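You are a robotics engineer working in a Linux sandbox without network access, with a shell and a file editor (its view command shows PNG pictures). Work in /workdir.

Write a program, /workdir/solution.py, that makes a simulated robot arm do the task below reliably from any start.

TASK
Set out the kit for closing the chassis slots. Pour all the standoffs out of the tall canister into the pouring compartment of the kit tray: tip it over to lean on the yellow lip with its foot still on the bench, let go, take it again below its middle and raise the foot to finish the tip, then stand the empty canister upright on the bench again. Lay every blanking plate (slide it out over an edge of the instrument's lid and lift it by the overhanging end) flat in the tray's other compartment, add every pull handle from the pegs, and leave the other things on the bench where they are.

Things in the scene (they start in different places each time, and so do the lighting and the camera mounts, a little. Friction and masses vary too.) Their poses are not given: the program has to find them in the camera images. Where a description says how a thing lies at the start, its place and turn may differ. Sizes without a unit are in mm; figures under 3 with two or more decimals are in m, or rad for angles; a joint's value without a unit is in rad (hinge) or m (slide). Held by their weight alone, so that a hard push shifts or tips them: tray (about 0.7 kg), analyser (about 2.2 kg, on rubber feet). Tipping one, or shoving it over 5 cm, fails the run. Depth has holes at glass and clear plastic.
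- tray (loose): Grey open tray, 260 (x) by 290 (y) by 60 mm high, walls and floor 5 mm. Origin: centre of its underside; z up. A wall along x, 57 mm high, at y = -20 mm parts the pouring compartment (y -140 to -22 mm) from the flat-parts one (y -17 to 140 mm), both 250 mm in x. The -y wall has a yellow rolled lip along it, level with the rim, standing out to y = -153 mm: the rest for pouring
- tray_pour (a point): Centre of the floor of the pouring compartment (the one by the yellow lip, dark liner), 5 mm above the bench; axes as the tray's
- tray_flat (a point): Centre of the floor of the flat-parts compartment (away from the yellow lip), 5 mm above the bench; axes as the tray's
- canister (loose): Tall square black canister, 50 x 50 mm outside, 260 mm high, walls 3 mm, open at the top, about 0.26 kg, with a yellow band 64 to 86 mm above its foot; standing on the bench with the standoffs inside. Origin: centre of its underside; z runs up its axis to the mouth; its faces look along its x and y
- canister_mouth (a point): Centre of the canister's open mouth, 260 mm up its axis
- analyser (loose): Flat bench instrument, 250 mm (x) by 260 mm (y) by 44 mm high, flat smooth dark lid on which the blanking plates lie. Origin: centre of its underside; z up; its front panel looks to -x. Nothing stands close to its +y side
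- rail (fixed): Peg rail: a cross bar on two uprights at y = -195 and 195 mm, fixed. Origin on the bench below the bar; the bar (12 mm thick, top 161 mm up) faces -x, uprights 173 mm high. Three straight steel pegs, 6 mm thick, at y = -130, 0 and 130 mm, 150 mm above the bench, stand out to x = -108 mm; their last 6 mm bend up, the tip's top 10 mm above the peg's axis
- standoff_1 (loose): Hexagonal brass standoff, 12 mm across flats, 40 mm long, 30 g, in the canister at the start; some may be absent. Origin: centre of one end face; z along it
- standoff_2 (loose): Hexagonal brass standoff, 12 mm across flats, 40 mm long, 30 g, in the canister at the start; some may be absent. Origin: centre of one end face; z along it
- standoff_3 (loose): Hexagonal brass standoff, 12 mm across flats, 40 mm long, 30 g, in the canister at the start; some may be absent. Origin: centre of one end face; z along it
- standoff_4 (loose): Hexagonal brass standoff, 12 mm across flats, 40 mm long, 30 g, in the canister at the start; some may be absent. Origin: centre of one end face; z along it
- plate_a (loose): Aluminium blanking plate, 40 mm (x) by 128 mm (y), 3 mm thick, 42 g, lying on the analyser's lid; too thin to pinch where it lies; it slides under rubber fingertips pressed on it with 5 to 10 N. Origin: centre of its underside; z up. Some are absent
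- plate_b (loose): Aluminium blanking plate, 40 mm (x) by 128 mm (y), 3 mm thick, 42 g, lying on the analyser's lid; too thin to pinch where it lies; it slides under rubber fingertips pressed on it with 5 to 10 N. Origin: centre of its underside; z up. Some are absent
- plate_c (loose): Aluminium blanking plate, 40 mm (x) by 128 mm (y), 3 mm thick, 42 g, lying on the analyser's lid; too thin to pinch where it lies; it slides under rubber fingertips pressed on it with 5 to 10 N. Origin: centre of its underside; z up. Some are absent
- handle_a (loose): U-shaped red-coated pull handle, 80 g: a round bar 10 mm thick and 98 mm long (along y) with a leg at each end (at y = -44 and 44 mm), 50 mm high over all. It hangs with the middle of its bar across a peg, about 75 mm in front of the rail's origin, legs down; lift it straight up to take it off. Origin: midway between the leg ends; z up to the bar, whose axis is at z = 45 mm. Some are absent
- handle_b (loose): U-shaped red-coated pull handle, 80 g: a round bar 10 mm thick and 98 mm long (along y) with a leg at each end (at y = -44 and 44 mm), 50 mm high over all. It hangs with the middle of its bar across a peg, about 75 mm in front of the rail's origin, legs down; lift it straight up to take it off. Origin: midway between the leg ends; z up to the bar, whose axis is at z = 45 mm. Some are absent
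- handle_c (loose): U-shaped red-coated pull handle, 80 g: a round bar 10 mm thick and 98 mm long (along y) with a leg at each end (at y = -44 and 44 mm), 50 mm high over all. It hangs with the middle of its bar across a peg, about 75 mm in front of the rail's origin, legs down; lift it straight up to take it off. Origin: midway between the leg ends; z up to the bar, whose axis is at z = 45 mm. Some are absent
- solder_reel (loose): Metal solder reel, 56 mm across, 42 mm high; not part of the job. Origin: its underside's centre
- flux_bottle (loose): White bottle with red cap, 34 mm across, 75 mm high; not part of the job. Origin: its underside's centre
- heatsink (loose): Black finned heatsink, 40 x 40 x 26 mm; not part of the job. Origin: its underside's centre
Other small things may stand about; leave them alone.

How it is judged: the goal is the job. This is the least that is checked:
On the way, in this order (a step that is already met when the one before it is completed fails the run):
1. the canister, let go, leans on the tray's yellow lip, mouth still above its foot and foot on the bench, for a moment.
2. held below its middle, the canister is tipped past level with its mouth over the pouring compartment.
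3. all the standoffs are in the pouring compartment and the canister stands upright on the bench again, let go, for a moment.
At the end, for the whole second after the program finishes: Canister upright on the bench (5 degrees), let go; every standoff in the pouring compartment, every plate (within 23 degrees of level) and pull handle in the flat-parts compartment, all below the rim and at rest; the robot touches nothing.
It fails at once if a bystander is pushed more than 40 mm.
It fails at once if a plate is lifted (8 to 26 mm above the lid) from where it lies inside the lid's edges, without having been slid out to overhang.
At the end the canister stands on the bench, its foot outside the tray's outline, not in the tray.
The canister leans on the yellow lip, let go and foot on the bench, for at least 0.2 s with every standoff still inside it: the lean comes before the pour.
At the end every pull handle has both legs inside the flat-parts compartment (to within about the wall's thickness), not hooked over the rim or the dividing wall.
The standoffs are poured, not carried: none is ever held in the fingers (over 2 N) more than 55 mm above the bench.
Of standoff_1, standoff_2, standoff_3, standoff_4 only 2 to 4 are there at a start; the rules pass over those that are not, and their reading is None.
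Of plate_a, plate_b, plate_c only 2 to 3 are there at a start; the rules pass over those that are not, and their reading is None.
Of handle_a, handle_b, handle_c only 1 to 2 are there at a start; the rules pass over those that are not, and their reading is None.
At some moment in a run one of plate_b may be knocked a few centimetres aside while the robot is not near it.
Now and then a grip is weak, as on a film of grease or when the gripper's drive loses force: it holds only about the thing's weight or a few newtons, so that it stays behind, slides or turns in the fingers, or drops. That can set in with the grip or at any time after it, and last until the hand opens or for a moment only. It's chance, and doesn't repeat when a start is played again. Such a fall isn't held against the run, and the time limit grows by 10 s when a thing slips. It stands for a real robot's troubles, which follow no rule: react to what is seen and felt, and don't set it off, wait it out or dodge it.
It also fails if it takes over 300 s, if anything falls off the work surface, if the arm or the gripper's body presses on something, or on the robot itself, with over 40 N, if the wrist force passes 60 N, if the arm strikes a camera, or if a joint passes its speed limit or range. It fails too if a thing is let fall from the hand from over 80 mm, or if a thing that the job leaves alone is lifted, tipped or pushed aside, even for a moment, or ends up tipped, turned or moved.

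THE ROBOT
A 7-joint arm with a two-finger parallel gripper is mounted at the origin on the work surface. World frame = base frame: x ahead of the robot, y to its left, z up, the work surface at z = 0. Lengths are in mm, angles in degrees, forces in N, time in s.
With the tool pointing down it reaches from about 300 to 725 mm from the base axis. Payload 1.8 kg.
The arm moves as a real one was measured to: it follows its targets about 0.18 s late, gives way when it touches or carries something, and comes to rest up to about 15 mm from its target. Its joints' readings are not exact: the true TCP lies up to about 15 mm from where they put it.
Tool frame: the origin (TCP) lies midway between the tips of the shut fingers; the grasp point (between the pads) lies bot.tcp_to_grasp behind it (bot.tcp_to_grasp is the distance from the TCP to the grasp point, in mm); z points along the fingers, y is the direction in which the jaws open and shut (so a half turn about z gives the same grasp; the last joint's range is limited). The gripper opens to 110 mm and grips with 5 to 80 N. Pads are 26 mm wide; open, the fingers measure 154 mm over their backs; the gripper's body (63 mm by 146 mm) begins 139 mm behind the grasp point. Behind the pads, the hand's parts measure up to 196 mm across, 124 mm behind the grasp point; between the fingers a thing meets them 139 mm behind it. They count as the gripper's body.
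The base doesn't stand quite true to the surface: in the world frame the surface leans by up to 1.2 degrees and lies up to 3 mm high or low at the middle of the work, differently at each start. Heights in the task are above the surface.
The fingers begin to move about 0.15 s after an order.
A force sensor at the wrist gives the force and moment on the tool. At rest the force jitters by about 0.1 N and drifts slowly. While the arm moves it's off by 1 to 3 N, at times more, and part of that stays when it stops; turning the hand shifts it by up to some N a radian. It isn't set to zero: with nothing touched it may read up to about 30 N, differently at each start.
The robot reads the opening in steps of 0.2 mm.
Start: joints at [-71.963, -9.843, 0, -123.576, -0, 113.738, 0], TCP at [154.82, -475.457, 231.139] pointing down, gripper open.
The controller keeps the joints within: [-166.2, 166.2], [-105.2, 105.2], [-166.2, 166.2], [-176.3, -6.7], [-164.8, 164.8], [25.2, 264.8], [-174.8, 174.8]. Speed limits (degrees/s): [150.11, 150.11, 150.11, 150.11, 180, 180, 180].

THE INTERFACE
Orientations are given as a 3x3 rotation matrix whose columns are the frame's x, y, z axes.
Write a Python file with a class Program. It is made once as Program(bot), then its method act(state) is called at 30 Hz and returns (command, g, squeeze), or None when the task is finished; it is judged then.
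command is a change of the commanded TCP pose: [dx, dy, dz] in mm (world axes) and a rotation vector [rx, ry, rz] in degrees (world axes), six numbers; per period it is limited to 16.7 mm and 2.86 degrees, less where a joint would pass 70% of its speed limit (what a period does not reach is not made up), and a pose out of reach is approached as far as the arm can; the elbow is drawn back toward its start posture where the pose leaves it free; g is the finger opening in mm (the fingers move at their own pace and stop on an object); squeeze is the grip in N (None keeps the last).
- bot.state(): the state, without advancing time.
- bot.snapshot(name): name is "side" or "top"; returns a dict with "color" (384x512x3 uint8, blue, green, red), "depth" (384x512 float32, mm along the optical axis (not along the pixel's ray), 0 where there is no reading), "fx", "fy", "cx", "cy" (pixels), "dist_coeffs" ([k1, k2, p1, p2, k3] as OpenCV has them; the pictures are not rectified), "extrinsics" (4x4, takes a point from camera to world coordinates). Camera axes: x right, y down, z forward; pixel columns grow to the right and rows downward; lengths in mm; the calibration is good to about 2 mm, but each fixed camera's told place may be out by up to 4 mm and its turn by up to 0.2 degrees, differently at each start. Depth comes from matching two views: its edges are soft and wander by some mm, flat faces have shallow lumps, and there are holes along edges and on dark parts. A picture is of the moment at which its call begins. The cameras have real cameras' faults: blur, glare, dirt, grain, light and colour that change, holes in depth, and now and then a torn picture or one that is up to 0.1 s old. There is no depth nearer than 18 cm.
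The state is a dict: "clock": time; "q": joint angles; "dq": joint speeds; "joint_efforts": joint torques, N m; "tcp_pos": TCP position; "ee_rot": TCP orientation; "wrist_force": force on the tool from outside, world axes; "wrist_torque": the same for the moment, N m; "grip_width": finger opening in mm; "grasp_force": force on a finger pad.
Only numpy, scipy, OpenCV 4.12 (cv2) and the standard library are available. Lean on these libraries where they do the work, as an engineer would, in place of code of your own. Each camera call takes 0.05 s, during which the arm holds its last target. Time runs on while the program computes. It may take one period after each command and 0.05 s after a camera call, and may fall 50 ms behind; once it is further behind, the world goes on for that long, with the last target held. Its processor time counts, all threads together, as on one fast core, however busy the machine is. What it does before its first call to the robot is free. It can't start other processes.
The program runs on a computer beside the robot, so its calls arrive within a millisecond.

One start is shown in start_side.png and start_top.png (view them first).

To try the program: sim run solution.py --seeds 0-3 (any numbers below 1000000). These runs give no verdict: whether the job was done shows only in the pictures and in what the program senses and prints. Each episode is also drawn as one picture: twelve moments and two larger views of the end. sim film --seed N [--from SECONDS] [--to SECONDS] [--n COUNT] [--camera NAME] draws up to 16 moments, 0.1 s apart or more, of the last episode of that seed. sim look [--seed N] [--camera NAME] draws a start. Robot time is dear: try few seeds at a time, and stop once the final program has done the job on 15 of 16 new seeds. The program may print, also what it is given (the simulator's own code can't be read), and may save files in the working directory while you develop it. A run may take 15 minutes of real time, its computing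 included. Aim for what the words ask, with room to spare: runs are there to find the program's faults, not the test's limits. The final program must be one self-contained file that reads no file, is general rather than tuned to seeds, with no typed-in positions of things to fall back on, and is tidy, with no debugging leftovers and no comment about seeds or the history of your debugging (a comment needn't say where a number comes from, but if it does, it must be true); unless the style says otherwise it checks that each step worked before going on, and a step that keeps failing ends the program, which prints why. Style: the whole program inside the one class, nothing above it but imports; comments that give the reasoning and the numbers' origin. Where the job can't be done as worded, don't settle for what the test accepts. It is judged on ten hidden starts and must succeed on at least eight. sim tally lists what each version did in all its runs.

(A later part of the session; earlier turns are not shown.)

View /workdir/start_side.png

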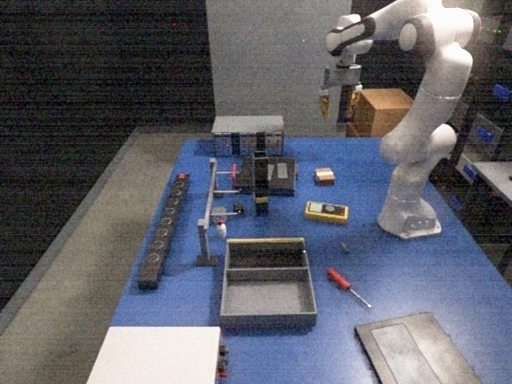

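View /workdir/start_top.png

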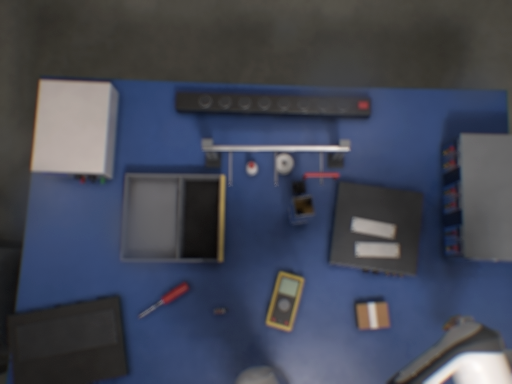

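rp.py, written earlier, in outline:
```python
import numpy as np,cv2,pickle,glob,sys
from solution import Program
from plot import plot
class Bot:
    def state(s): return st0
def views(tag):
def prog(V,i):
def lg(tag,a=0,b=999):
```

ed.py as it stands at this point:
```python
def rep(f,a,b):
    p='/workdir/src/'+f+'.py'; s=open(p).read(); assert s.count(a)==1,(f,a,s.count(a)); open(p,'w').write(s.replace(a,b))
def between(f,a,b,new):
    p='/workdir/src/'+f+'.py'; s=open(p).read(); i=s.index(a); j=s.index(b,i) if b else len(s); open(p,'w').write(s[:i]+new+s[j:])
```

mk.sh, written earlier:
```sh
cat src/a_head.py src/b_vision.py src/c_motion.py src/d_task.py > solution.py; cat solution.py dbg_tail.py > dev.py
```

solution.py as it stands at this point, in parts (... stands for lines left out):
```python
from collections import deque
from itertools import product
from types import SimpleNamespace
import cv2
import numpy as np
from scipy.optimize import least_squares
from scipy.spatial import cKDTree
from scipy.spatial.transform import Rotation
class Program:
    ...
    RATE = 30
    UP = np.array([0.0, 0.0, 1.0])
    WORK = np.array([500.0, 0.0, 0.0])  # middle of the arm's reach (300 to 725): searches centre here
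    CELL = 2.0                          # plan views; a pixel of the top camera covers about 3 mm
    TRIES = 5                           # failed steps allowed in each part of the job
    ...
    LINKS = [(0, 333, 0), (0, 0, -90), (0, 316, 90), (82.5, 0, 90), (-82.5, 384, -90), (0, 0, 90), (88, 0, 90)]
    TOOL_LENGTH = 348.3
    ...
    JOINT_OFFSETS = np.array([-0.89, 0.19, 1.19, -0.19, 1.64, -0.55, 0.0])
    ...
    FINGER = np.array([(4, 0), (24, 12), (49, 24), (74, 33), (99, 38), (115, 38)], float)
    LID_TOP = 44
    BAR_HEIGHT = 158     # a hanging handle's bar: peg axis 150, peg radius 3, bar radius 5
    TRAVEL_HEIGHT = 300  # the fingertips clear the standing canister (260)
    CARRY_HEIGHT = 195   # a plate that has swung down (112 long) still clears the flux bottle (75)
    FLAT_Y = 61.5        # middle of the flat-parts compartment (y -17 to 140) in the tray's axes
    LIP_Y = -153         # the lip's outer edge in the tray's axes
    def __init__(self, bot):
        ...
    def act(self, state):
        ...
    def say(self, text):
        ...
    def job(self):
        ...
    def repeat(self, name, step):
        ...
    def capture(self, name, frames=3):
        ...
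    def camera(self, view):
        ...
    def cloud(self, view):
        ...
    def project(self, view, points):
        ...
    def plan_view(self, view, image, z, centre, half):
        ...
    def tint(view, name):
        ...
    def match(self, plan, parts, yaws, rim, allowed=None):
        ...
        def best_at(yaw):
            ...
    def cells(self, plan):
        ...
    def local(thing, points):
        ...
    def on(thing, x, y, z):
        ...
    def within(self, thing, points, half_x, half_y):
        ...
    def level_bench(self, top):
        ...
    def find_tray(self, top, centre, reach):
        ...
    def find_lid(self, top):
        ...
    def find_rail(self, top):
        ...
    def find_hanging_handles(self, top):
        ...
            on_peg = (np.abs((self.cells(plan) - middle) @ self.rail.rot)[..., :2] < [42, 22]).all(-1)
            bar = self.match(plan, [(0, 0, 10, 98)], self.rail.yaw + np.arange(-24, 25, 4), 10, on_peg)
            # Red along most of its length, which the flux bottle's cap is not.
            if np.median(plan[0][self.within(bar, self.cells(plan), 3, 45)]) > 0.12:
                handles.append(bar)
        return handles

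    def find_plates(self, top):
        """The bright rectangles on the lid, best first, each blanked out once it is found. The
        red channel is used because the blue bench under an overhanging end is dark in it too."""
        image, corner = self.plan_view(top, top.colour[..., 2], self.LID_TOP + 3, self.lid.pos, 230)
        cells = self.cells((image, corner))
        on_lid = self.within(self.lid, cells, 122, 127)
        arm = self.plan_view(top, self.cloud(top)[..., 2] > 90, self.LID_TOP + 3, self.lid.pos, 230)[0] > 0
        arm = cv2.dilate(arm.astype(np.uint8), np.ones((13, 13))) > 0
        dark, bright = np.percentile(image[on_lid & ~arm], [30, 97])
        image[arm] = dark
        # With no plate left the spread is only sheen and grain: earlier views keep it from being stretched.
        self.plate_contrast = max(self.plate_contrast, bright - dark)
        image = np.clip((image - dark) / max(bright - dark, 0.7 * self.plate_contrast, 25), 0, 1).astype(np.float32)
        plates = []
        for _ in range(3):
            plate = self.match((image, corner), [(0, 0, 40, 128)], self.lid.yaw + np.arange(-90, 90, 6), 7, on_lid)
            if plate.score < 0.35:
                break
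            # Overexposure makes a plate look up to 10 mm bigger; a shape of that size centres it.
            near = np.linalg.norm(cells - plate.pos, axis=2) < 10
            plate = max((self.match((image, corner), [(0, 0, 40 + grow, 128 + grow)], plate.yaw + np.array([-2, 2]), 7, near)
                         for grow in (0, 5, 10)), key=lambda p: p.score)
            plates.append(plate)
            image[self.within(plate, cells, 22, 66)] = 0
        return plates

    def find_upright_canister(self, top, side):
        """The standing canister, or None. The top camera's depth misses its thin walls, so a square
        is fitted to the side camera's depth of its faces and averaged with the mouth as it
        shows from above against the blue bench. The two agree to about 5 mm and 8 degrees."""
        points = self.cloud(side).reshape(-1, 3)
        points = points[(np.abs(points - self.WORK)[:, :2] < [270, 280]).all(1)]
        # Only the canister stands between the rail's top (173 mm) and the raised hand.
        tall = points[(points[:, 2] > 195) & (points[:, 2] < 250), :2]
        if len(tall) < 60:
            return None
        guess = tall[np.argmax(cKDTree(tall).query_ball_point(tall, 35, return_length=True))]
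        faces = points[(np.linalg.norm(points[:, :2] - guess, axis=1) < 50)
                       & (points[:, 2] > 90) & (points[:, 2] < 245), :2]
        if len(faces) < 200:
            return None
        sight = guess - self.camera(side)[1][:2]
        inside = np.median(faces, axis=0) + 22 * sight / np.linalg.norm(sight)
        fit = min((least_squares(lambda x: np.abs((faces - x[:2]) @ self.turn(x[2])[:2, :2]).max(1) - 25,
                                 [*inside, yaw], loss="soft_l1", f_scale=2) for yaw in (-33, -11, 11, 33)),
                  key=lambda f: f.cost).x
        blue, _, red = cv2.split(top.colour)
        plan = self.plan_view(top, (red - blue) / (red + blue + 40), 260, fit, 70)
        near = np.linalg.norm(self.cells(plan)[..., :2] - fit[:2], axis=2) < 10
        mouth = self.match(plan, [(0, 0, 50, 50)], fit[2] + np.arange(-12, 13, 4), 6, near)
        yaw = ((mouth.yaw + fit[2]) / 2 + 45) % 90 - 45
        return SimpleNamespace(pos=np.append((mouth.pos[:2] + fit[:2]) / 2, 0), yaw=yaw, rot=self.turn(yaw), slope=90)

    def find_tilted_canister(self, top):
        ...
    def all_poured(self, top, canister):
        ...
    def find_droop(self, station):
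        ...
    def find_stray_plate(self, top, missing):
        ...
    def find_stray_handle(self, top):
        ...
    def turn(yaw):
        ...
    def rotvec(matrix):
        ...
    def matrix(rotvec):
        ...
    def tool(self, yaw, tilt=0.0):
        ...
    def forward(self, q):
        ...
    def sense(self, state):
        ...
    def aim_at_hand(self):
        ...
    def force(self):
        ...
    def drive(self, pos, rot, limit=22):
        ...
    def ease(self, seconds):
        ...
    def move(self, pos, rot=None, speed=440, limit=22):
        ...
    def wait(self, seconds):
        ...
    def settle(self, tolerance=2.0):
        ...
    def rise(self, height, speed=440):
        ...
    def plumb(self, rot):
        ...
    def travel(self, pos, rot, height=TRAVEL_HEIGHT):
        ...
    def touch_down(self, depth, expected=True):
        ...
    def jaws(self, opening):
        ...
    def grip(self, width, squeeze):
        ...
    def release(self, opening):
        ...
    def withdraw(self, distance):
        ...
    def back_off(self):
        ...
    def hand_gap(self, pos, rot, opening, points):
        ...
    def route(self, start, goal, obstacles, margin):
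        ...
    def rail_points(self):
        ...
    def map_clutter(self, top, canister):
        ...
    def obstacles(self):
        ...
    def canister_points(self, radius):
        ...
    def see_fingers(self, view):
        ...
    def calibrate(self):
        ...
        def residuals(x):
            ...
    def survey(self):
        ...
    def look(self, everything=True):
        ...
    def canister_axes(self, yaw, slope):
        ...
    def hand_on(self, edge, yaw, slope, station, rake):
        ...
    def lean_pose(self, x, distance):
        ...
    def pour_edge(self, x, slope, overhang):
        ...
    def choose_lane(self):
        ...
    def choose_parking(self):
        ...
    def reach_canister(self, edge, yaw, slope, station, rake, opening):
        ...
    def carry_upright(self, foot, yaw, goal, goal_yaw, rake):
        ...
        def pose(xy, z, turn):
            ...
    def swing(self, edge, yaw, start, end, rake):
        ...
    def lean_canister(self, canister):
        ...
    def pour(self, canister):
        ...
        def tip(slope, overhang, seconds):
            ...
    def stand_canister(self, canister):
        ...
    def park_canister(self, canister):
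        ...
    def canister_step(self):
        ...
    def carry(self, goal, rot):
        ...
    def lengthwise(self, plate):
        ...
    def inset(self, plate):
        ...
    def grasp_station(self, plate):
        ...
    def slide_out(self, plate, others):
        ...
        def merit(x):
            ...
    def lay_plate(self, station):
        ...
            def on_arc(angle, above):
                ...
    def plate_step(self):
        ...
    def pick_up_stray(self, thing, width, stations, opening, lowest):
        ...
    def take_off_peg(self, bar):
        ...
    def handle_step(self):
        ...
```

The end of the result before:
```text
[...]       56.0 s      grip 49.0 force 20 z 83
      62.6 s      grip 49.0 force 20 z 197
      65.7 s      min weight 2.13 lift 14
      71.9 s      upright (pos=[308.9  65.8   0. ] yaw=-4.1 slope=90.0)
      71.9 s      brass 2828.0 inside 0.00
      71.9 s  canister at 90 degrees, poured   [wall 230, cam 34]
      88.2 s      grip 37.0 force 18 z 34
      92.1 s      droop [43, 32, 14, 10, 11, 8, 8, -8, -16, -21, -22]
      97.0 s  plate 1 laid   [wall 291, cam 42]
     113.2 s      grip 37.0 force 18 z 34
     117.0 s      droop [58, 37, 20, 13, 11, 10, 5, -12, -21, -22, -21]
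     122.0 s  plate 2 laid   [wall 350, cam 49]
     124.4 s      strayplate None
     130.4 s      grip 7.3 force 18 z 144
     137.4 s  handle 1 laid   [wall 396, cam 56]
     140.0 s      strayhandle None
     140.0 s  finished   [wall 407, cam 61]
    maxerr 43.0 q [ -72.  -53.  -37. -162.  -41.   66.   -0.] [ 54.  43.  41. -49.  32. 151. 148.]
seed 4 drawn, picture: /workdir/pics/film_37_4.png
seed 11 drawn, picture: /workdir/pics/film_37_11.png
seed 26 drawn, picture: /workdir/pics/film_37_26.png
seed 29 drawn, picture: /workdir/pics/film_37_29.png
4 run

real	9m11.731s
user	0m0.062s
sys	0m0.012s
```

```bash
cd /workdir; grep -E "^seed|  (plates|handles) " o.txt | cut -c1-200 | sed -n '1,48p'; python3 -c "
from rp import *
V=views('r46324'); print([(i,round(v[0])) for i,v in enumerate(V) if v[1].name=='top']); sheet('r46324',[6,7,10,11,12,17,20,21]); a=cv2.imread('v/f.png'); 
V=views('r69620'); sheet('r69620',range(len(V)-5,len(V)-1)); b=cv2.imread('v/f.png'); V=views('r77722'); sheet('r77722',range(len(V)-4,len(V))); cv2.imwrite('v/f.png',np.vstack([a,b,cv2.imread('v/f.png')]))
L=np.array(pickle.load(open('runs/r77722/log.pk','rb'))); print(L[-100::10,[0,1,2,3,4,5,6,18,19,20,21]].round())
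"
```

View /workdir/v/f.png

```text
seed 11: ran (186.28 s, 5.38 s of it while the program computed)
       7.4 s      handles (pos=[634. 140. 158.] yaw=0.0 score=0.29)
       7.4 s      plates (pos=[ 442. -340.   47.] yaw=-14.8 score=0.79) (pos=[ 388. -300.   47.] yaw=-0.0 score=0.73) (pos=[ 318. -294.   47.] yaw=-9.2 score=0.74)
      69.3 s      plates (pos=[ 442. -340.   47.] yaw=-15.6 score=0.87) (pos=[ 374. -260.   47.] yaw=-0.0 score=0.62) (pos=[ 328. -254.   47.] yaw=-0.0 score=0.44)
      78.5 s      plates 
      87.6 s      plates (pos=[ 444. -338.   47.] yaw=-15.6 score=0.88) (pos=[ 374. -260.   47.] yaw=-2.8 score=0.66) (pos=[ 328. -234.   47.] yaw=-0.4 score=0.58)
      96.5 s      plates (pos=[ 322. -194.   47.] yaw=-5.6 score=0.52) (pos=[ 454. -452.   47.] yaw=9.2 score=0.42) (pos=[ 446. -330.   47.] yaw=-13.6 score=0.43)
     111.7 s      plates (pos=[ 442. -340.   47.] yaw=-15.6 score=0.83) (pos=[ 372. -260.   47.] yaw=-0.0 score=0.75)
     121.0 s      plates (pos=[ 444. -338.   47.] yaw=-14.8 score=0.71) (pos=[ 374. -200.   47.] yaw=0.4 score=0.68) (pos=[ 318. -278.   47.] yaw=65.2 score=0.42)
     136.7 s      plates (pos=[ 442. -340.   47.] yaw=-15.6 score=0.85)
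     147.3 s      plates 
     156.5 s      plates 
     156.5 s      plates (pos=[ 464. -188.   47.] yaw=-32.4 score=0.54)
     167.4 s      plates (pos=[ 464. -188.   47.] yaw=-32.8 score=0.64) (pos=[ 282. -248.   47.] yaw=-4.8 score=0.37) (pos=[ 262. -374.   47.] yaw=-6.4 score=0.44)
     178.4 s      plates (pos=[ 464. -188.   47.] yaw=-32.8 score=0.64) (pos=[ 280. -246.   47.] yaw=-5.2 score=0.39) (pos=[ 324. -250.   47.] yaw=-5.2 score=0.42)
seed 4: ran (105.22 s, 2.77 s of it while the program computed)
       7.4 s      handles (pos=[646.2 -27.1 158. ] yaw=3.4 score=0.71)
       7.4 s      plates (pos=[ 418. -296.   47.] yaw=-2.0 score=0.78) (pos=[ 482. -286.   47.] yaw=0.4 score=0.8)
      74.1 s      plates (pos=[ 418. -296.   47.] yaw=-2.4 score=0.81) (pos=[ 482. -286.   47.] yaw=-0.0 score=0.83)
      84.2 s      plates (pos=[ 424. -186.   47.] yaw=-0.8 score=0.77) (pos=[ 482. -284.   47.] yaw=0.4 score=0.56)
     102.6 s      plates (pos=[ 482. -286.   47.] yaw=-0.0 score=0.73)
seed 29: ran (189.59 s, 4.51 s of it while the program computed)
       7.4 s      handles (pos=[640.3  37.4 158. ] yaw=4.6 score=0.71) (pos=[652.5 -90.  158. ] yaw=5.4 score=0.73)
       7.4 s      plates (pos=[ 480. -332.   47.] yaw=4.0 score=0.77) (pos=[ 412. -338.   47.] yaw=-5.2 score=0.74) (pos=[ 356. -342.   47.] yaw=-7.6 score=0.71)
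      71.4 s      plates (pos=[ 480. -332.   47.] yaw=4.0 score=0.77) (pos=[ 398. -284.   47.] yaw=-1.6 score=0.61) (pos=[ 352. -340.   47.] yaw=-2.0 score=0.76)
      81.8 s      plates (pos=[ 480. -332.   47.] yaw=4.0 score=0.7) (pos=[ 358. -214.   47.] yaw=-4.4 score=0.62) (pos=[ 402. -282.   47.] yaw=-0.0 score=0.71)
      96.6 s      plates (pos=[ 402. -282.   47.] yaw=-1.6 score=0.73) (pos=[ 480. -332.   47.] yaw=4.0 score=0.73)
     105.9 s      plates (pos=[ 404. -216.   47.] yaw=-0.0 score=0.72) (pos=[ 480. -332.   47.] yaw=4.0 score=0.7)
     120.9 s      plates (pos=[ 480. -332.   47.] yaw=4.0 score=0.73)
     130.9 s      plates (pos=[ 476. -220.   47.] yaw=6.0 score=0.72)
     146.1 s      plates 
     147.7 s      plates 
     148.1 s      handles (pos=[640.3  37.4 158. ] yaw=4.6 score=0.71) (pos=[652.5 -90.  158. ] yaw=5.4 score=0.73)
     162.5 s      handles (pos=[598.1 184.8 158. ] yaw=-0.2 score=0.07) (pos=[652.5 -90.  158. ] yaw=5.4 score=0.73)
     171.6 s      handles (pos=[652.5 -90.  158. ] yaw=5.4 score=0.73)
     186.1 s      handles 
     187.9 s      handles 
seed 26: ran (141.67 s, 3.45 s of it while the program computed)
       7.4 s      handles (pos=[606.9 109.5 158. ] yaw=-2.2 score=0.45)
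       7.4 s      plates (pos=[ 358. -328.   47.] yaw=6.8 score=0.74) (pos=[ 416. -290.   47.] yaw=11.2 score=0.69)
      72.7 s      plates (pos=[ 358. -328.   47.] yaw=6.8 score=0.8) (pos=[ 474. -318.   47.] yaw=11.2 score=0.81)
      83.2 s      plates (pos=[ 476. -318.   47.] yaw=14.4 score=0.59) (pos=[ 342. -200.   47.] yaw=8.4 score=0.48)
      98.0 s      plates (pos=[ 474. -318.   47.] yaw=11.6 score=0.71)
     108.3 s      plates (pos=[ 452. -190.   47.] yaw=12.8 score=0.71)
     122.9 s      plates 
     124.4 s      plates 
     124.8 s      handles (pos=[606.9 109.5 158. ] yaw=-0.6 score=0.48)
     138.5 s      handles 
[(0, 0), (2, 2), (5, 7), (6, 28), (7, 49), (8, 69), (10, 69), (11, 79), (12, 88), (13, 96), (14, 106), (16, 112), (17, 121), (18, 130), (20, 137), (21, 147), (22, 156), (23, 156), (24, 167), (25, 178)]
[[100. 592. 409.  -1. 591. 408.   6.  34.  43.   1. -81.]
 [101. 592. 409.   6. 591. 408.   4.  34.  43.   1. -81.]
 [101. 592. 409.   6. 594. 407.   5.  34.  43.   0. -81.]
 [101. 592. 409.  17. 594. 408.   5.  35.  43.   0. -81.]
 [102. 592. 409.  69. 593. 412.  30.  35.  41.   0. -81.]
 [102. 592. 409. 123. 591. 410.  85.  35.  37.   0. -80.]
 [102. 592. 409. 237. 592. 408. 160.  35.  34.   0. -73.]
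 [103. 592. 409. 300. 584. 403. 285.  35.  34.   0. -56.]
 [103. 587. 372. 300. 594. 407. 296.  35.  42.  -0. -40.]
 [104. 572. 276. 300. 616. 364. 336.  32.  30.  -2. -56.]]
```

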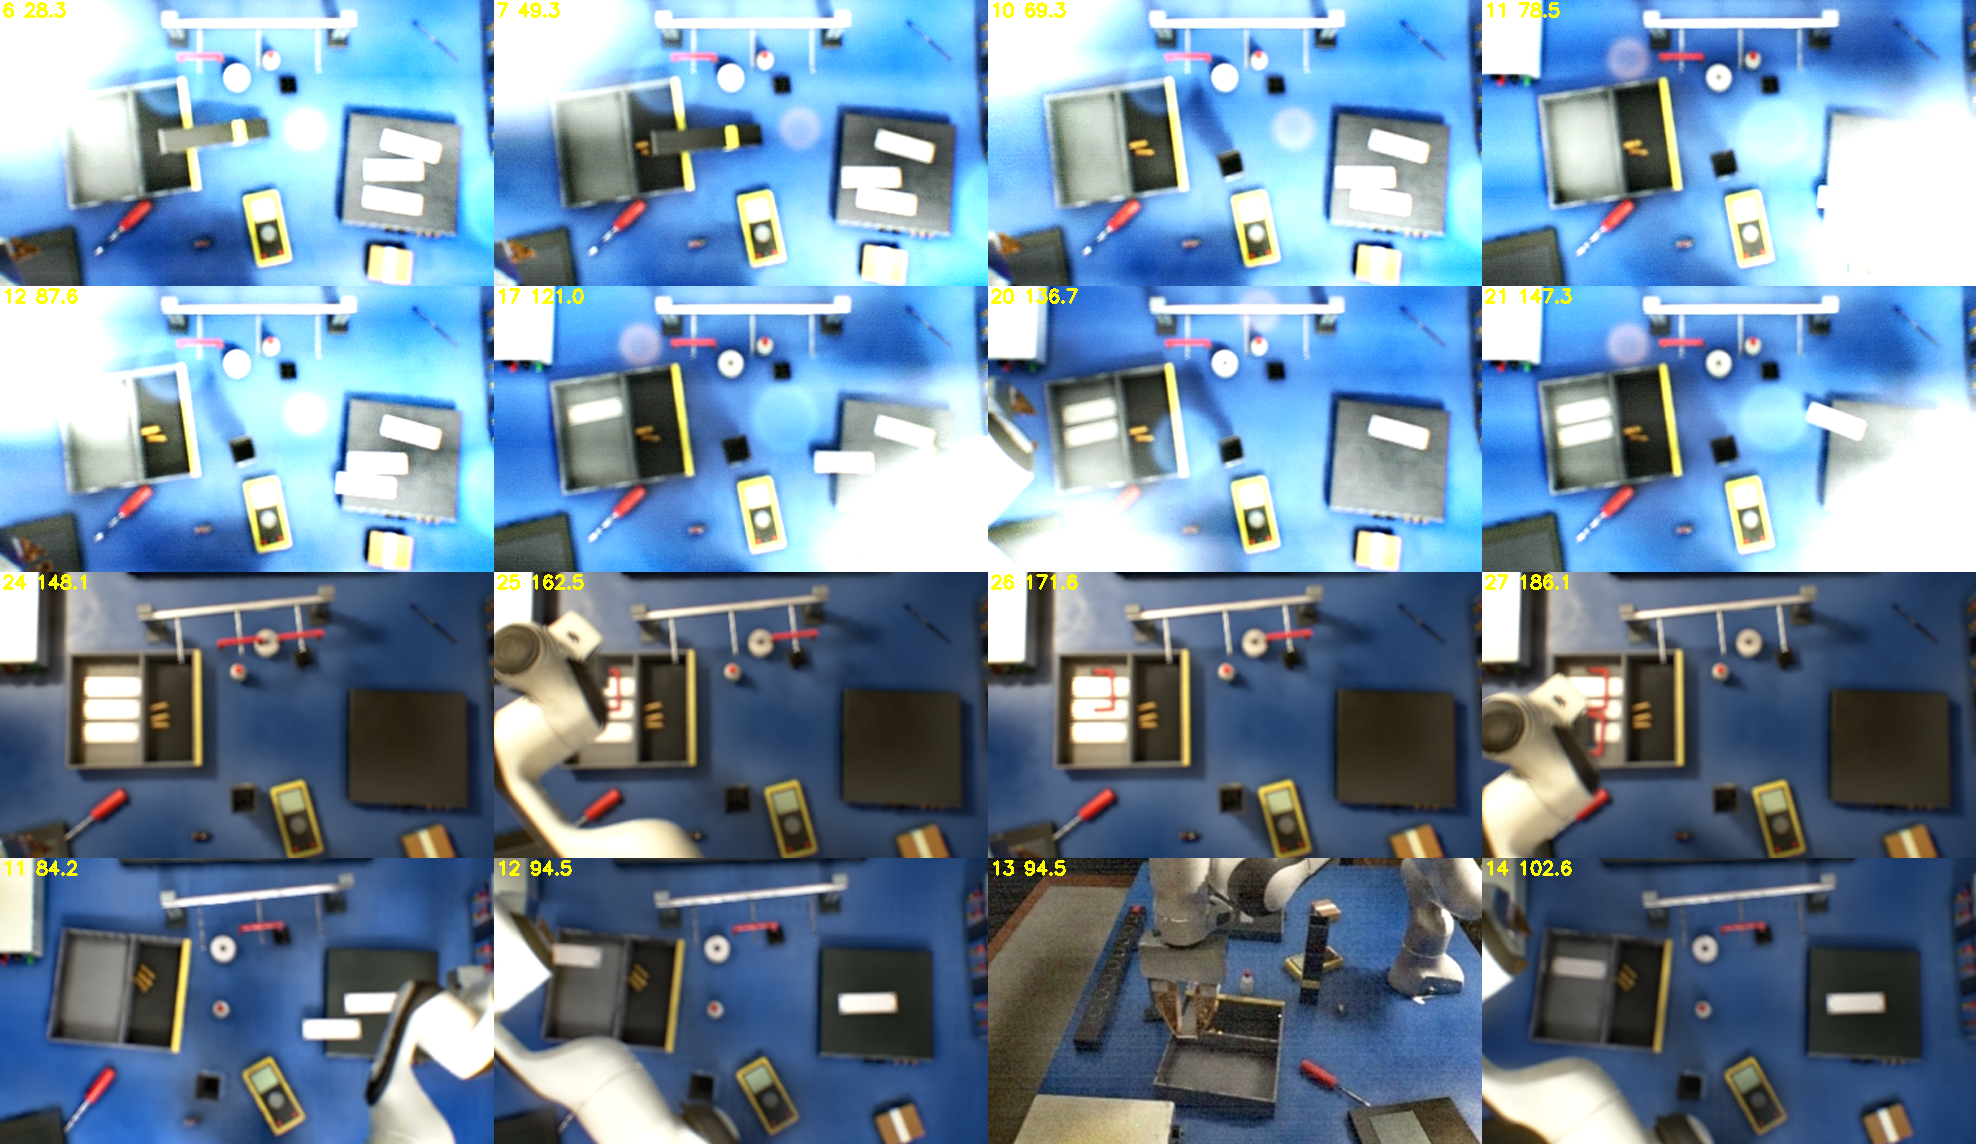

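```bash
cd /workdir; sim film --seed 11 --from 141 --to 148 --n 8 --camera top; python3 -c "
from rp import *
L=lg('r46324',140,148); print(L[::15,[0,4,5,6,7,8,9]].round(1))"
```

View /workdir/pics/film_37_11.png

```text
picture: /workdir/pics/part_3_11.png
[[ 1.400e+02  4.382e+02 -3.474e+02  2.831e+02 -6.000e-01 -4.000e-01
   3.300e+00]
 [ 1.405e+02  4.372e+02 -3.470e+02  1.092e+02 -1.200e+00  5.000e-01
  -2.000e+00]
 [ 1.410e+02  4.383e+02 -3.476e+02  5.630e+01 -2.000e-01  3.000e-01
   1.000e-01]
 [ 1.415e+02  4.402e+02 -3.475e+02  5.790e+01 -6.000e-01  2.000e-01
   5.000e-01]
 [ 1.420e+02  4.412e+02 -3.496e+02  4.910e+01 -2.100e+00  1.000e+00
   4.100e+00]
 [ 1.425e+02  4.411e+02 -3.495e+02  4.900e+01 -1.700e+00  8.000e-01
   6.200e+00]
 [ 1.430e+02  4.443e+02 -3.432e+02  4.890e+01 -1.500e+00 -3.100e+00
   6.300e+00]
 [ 1.435e+02  4.525e+02 -3.021e+02  4.890e+01 -8.000e-01 -2.700e+00
   7.000e+00]
 [ 1.440e+02  4.593e+02 -2.555e+02  4.880e+01 -1.300e+00 -3.000e+00
   7.600e+00]
 [ 1.445e+02  4.644e+02 -2.238e+02  4.870e+01 -1.100e+00 -3.000e+00
   6.900e+00]
 [ 1.450e+02  4.655e+02 -2.180e+02  4.870e+01 -1.300e+00 -3.100e+00
   7.000e+00]
 [ 1.455e+02  4.642e+02 -2.130e+02  5.320e+01 -6.000e-01  5.000e-01
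  -6.000e-01]
 [ 1.460e+02  4.638e+02 -2.118e+02  1.131e+02 -0.000e+00  1.000e-01
   1.500e+00]
 [ 1.465e+02  4.287e+02 -2.746e+02  1.329e+02  1.700e+00  1.000e-01
  -2.000e-01]
 [ 1.471e+02  3.467e+02 -4.043e+02  1.314e+02 -3.000e-01 -7.000e-01
   3.000e-01]
 [ 1.478e+02  3.586e+02 -3.969e+02  1.313e+02 -1.700e+00 -9.000e-01
   4.000e-01]]
```

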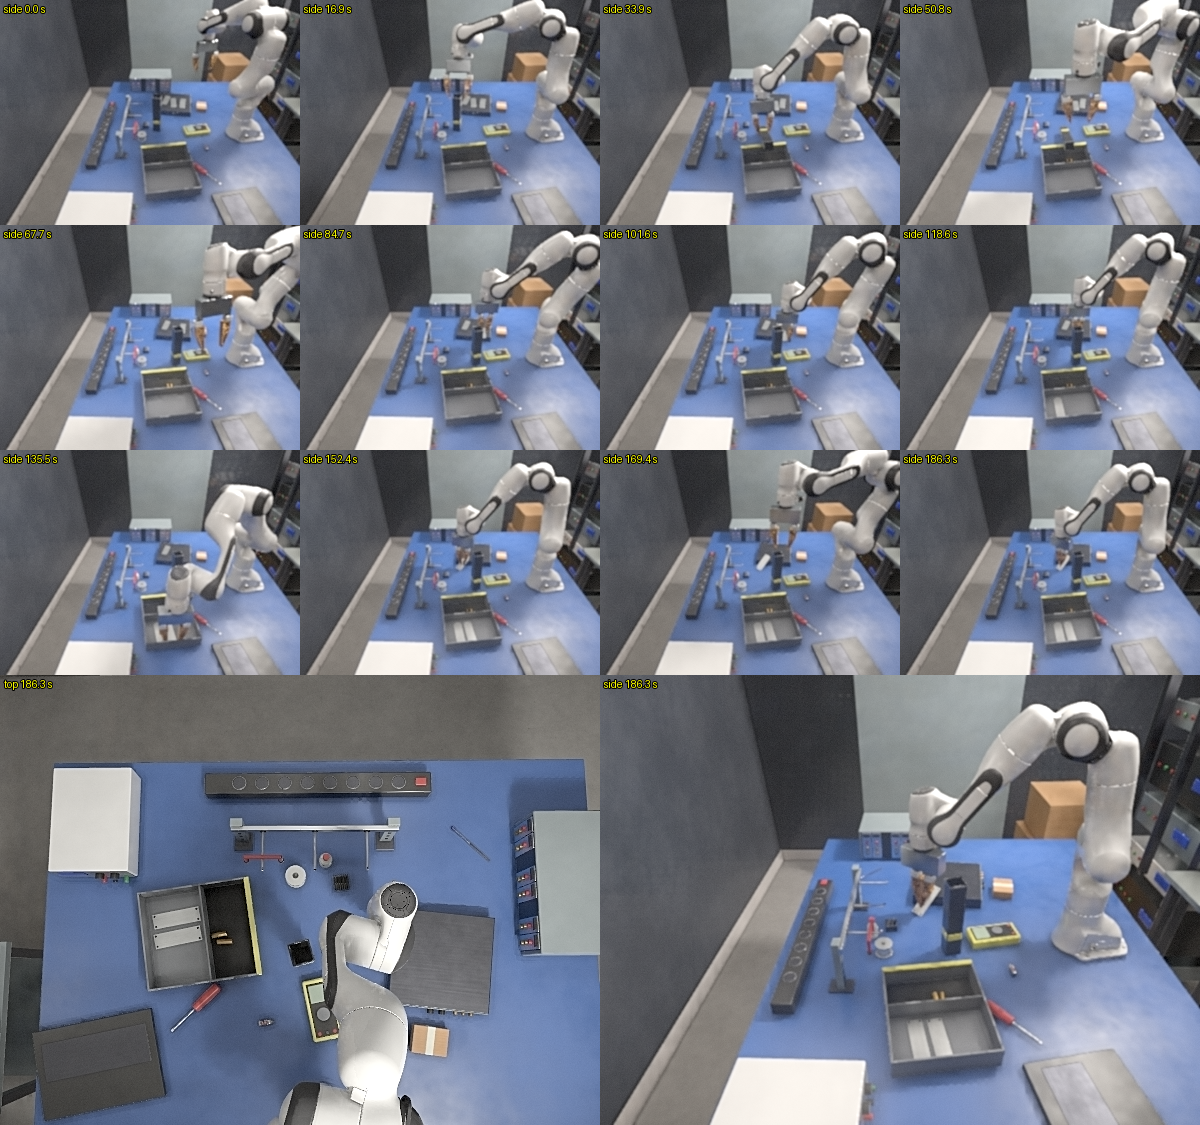

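```bash
cd /workdir; python3 - <<'E'
from ed import *
between('b_vision',"    def find_plates","    def find_upright",'''    def find_plates(self, top):
        """The bright rectangles on the lid, each blanked out once it is found. Blue counts as dark,
        so that a brightly lit bench round the lid is not taken for a plate."""
        blue, _, red = cv2.split(top.colour)
        red = np.minimum(red, 255)
        image, corner = self.plan_view(top, red - 0.7 * np.clip(blue - red, 0, 255), self.LID_TOP + 3, self.lid.pos, 230)
        cells = self.cells((image, corner))
        on_lid = self.within(self.lid, cells, 122, 127)
        arm = self.plan_view(top, self.cloud(top)[..., 2] > 90, self.LID_TOP + 3, self.lid.pos, 230)[0] > 0
        arm = cv2.dilate(arm.astype(np.uint8), np.ones((13, 13))) > 0
        dark, bright = np.percentile(image[on_lid & ~arm], [30, 97])
        image[arm] = dark
        # With no plate left the spread is only sheen and grain: earlier views keep it from being stretched.
        self.plate_contrast = max(self.plate_contrast, bright - dark)
        image = np.clip((image - dark) / max(bright - dark, 0.7 * self.plate_contrast, 25), 0, 1).astype(np.float32)
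        plates = []
        for _ in range(3):
            plate = self.match((image, corner), [(0, 0, 40, 128)], self.lid.yaw + np.arange(-90, 90, 6), 7, on_lid)
            # Overexposure makes a plate look up to 10 mm bigger; a shape of that size centres it.
            near = np.linalg.norm(cells - plate.pos, axis=2) < 12
            plate, grow = max(((self.match((image, corner), [(0, 0, 40 + grow, 128 + grow)], plate.yaw + np.array([-2, 0, 2]), 7, near), grow)
                               for grow in (0, 5, 10)), key=lambda fit: fit[0].score)
            plate.fill = np.percentile(image[self.within(plate, cells, 15, 58)], 15)
            if plate.score < 0.3:
                break
            plates.append(plate)
            image[self.within(plate, cells, 22 + grow / 2, 66 + grow / 2)] = 0
        return plates

''')
E
sh mk.sh; cat > tp.py <<'E'
from rp import *
import sys
for t in ('r46324','r69620','r76675','r77343','r14198','r71732','r44984'):
    V=views(t); p=prog(V,8); p.plate_contrast=0; print(t)
    for i,(c,v,st) in enumerate(V):
        if v.name=='top' and (i==0 or i>6) and not(i+1<len(V) and V[i+1][1].name=='side' and i>9):
            P=p.find_plates(v)
            if P: print('  ',i,round(c),' '.join(f'({x.pos[0]:.0f},{x.pos[1]:.0f},{x.yaw:.0f} s{x.score:.2f} f{x.fill:.2f})' for x in P))
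E
python3 tp.py
```

```text
r46324
   0 0 (442,-340,-16 s0.78 f0.98) (388,-298,-0 s0.70 f0.98) (318,-294,-9 s0.70 f0.98)
   7 49 (444,-340,-16 s0.83 f0.98) (372,-260,-0 s0.66 f0.98) (318,-294,-6 s0.56 f0.98)
   8 69 (442,-340,-15 s0.62 f0.71) (374,-262,-0 s0.41 f0.71) (322,-256,-0 s0.35 f0.51)
   10 69 (442,-340,-15 s0.73 f0.83) (374,-260,-0 s0.50 f0.83) (322,-254,-0 s0.39 f0.64)
   12 88 (444,-340,-15 s0.66 f0.74) (374,-262,-3 s0.48 f0.74) (324,-234,-4 s0.46 f0.74)
   16 112 (442,-340,-16 s0.83 f1.00) (372,-260,-0 s0.74 f1.00)
   17 121 (444,-340,-14 s0.52 f0.70) (374,-200,2 s0.46 f0.70) (336,-286,67 s0.33 f0.61)
   20 137 (442,-340,-15 s0.86 f1.00)
   22 156 (464,-188,-34 s0.51 f1.00)
   23 156 (464,-186,-33 s0.47 f0.73)
   24 167 (466,-186,-33 s0.66 f0.87) (282,-250,-4 s0.42 f0.83) (328,-252,-5 s0.41 f0.59)
   25 178 (466,-186,-33 s0.60 f0.79) (284,-250,-5 s0.39 f0.79) (330,-252,-6 s0.41 f0.59)
r69620
   0 0 (480,-332,4 s0.78 f1.00) (412,-338,-5 s0.75 f1.00) (356,-342,-10 s0.75 f1.00)
   7 50 (480,-332,4 s0.79 f1.00) (412,-338,-5 s0.76 f1.00) (356,-342,-10 s0.75 f1.00)
   8 71 (480,-332,4 s0.79 f1.00) (398,-284,-2 s0.62 f1.00) (350,-340,1 s0.74 f1.00)
   10 71 (480,-332,4 s0.79 f1.00) (398,-284,-2 s0.62 f1.00) (350,-340,1 s0.74 f1.00)
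   11 82 (480,-332,4 s0.70 f0.92) (358,-214,-4 s0.63 f0.97) (402,-282,-2 s0.72 f0.92)
   14 97 (402,-282,-2 s0.73 f0.96) (480,-332,4 s0.73 f0.95)
   15 106 (404,-218,-0 s0.73 f0.97) (480,-332,4 s0.70 f0.92)
   18 121 (480,-332,4 s0.73 f0.97)
   19 131 (476,-220,6 s0.74 f0.99)
r76675
   0 0 (356,-330,7 s0.73 f0.94) (416,-292,11 s0.67 f0.87)
   7 51 (356,-328,7 s0.81 f1.00) (474,-320,12 s0.82 f1.00)
   8 72 (356,-328,7 s0.81 f1.00) (474,-318,11 s0.82 f1.00)
   10 73 (356,-328,7 s0.81 f1.00) (474,-318,11 s0.82 f1.00)
   11 83 (476,-320,14 s0.58 f0.68) (342,-202,8 s0.47 f0.56)
   14 98 (474,-320,11 s0.71 f0.92)
   15 108 (452,-192,13 s0.67 f0.87)
r77343
   0 0 (402,-344,4 s0.80 f0.98) (466,-344,-2 s0.81 f0.98) (340,-314,-0 s0.82 f0.98)
   7 23 (346,-202,4 s0.83 f0.98) (466,-344,-2 s0.75 f0.98) (400,-306,27 s0.34 f0.00)
   8 34 (352,-200,-0 s0.83 f0.98) (400,-344,5 s0.80 f0.98) (466,-344,-2 s0.81 f0.98)
   9 45 (400,-344,5 s0.81 f0.99) (466,-344,-2 s0.81 f0.99)
   10 55 (358,-250,20 s0.83 f0.98) (466,-344,-2 s0.77 f0.98)
   11 64 (358,-252,20 s0.83 f0.99) (466,-344,-3 s0.80 f0.99)
   12 73 (346,-206,24 s0.84 f0.98) (466,-344,-2 s0.77 f0.98)
   15 88 (466,-344,-3 s0.80 f0.99)
   16 99 (474,-218,2 s0.84 f1.00)
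r14198
   0 0 (412,-344,13 s0.76 f0.97) (486,-352,14 s0.75 f0.97) (348,-354,8 s0.72 f0.96)
   8 28 (486,-352,14 s0.75 f0.97) (378,-332,15 s0.51 f0.98) (338,-354,15 s0.75 f0.94)
   16 78 (486,-352,14 s0.75 f0.97) (378,-332,15 s0.51 f0.97) (338,-354,15 s0.75 f0.94)
   17 88 (486,-348,15 s0.66 f0.91) (316,-244,14 s0.60 f0.84) (382,-318,17 s0.53 f0.30)
   20 104 (486,-352,14 s0.74 f0.96) (382,-328,15 s0.73 f0.95)
   21 113 (486,-350,14 s0.72 f0.94) (366,-242,18 s0.69 f0.89)
   24 128 (486,-352,14 s0.74 f0.96)
   25 139 (462,-232,17 s0.73 f0.98)
r71732
   0 0 (392,-334,10 s0.73 f0.94) (318,-332,-5 s0.60 f0.73)
   8 27 (392,-334,10 s0.70 f0.89) (318,-332,-5 s0.65 f0.83)
   14 70 (364,-376,-0 s0.56 f0.85) (318,-332,-4 s0.69 f0.90)
   15 83 (322,-218,-2 s0.74 f0.99) (368,-370,3 s0.32 f0.00)
   16 100 (364,-374,-0 s0.73 f0.95)
   17 114 (366,-218,-0 s0.74 f0.99)
r44984
   0 0 (432,-324,-12 s0.76 f0.98) (500,-364,-10 s0.68 f0.89) (364,-354,-0 s0.78 f1.00)
   8 27 (472,-332,-17 s0.67 f0.94) (514,-370,-14 s0.66 f0.88) (364,-354,-0 s0.77 f1.00)
   14 67 (472,-332,-17 s0.68 f0.94) (364,-354,-0 s0.78 f1.00) (514,-370,-14 s0.67 f0.88)
   15 78 (370,-218,2 s0.71 f0.93) (478,-312,-17 s0.50 f0.62) (516,-370,-11 s0.50 f0.68)
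   18 94 (472,-332,-17 s0.66 f0.95) (514,-370,-14 s0.67 f0.89)
   19 103 (496,-238,-15 s0.74 f0.95) (516,-368,-13 s0.66 f0.88)
   22 119 (514,-370,-14 s0.71 f0.93)
   23 129 (540,-240,-13 s0.75 f0.95)
```

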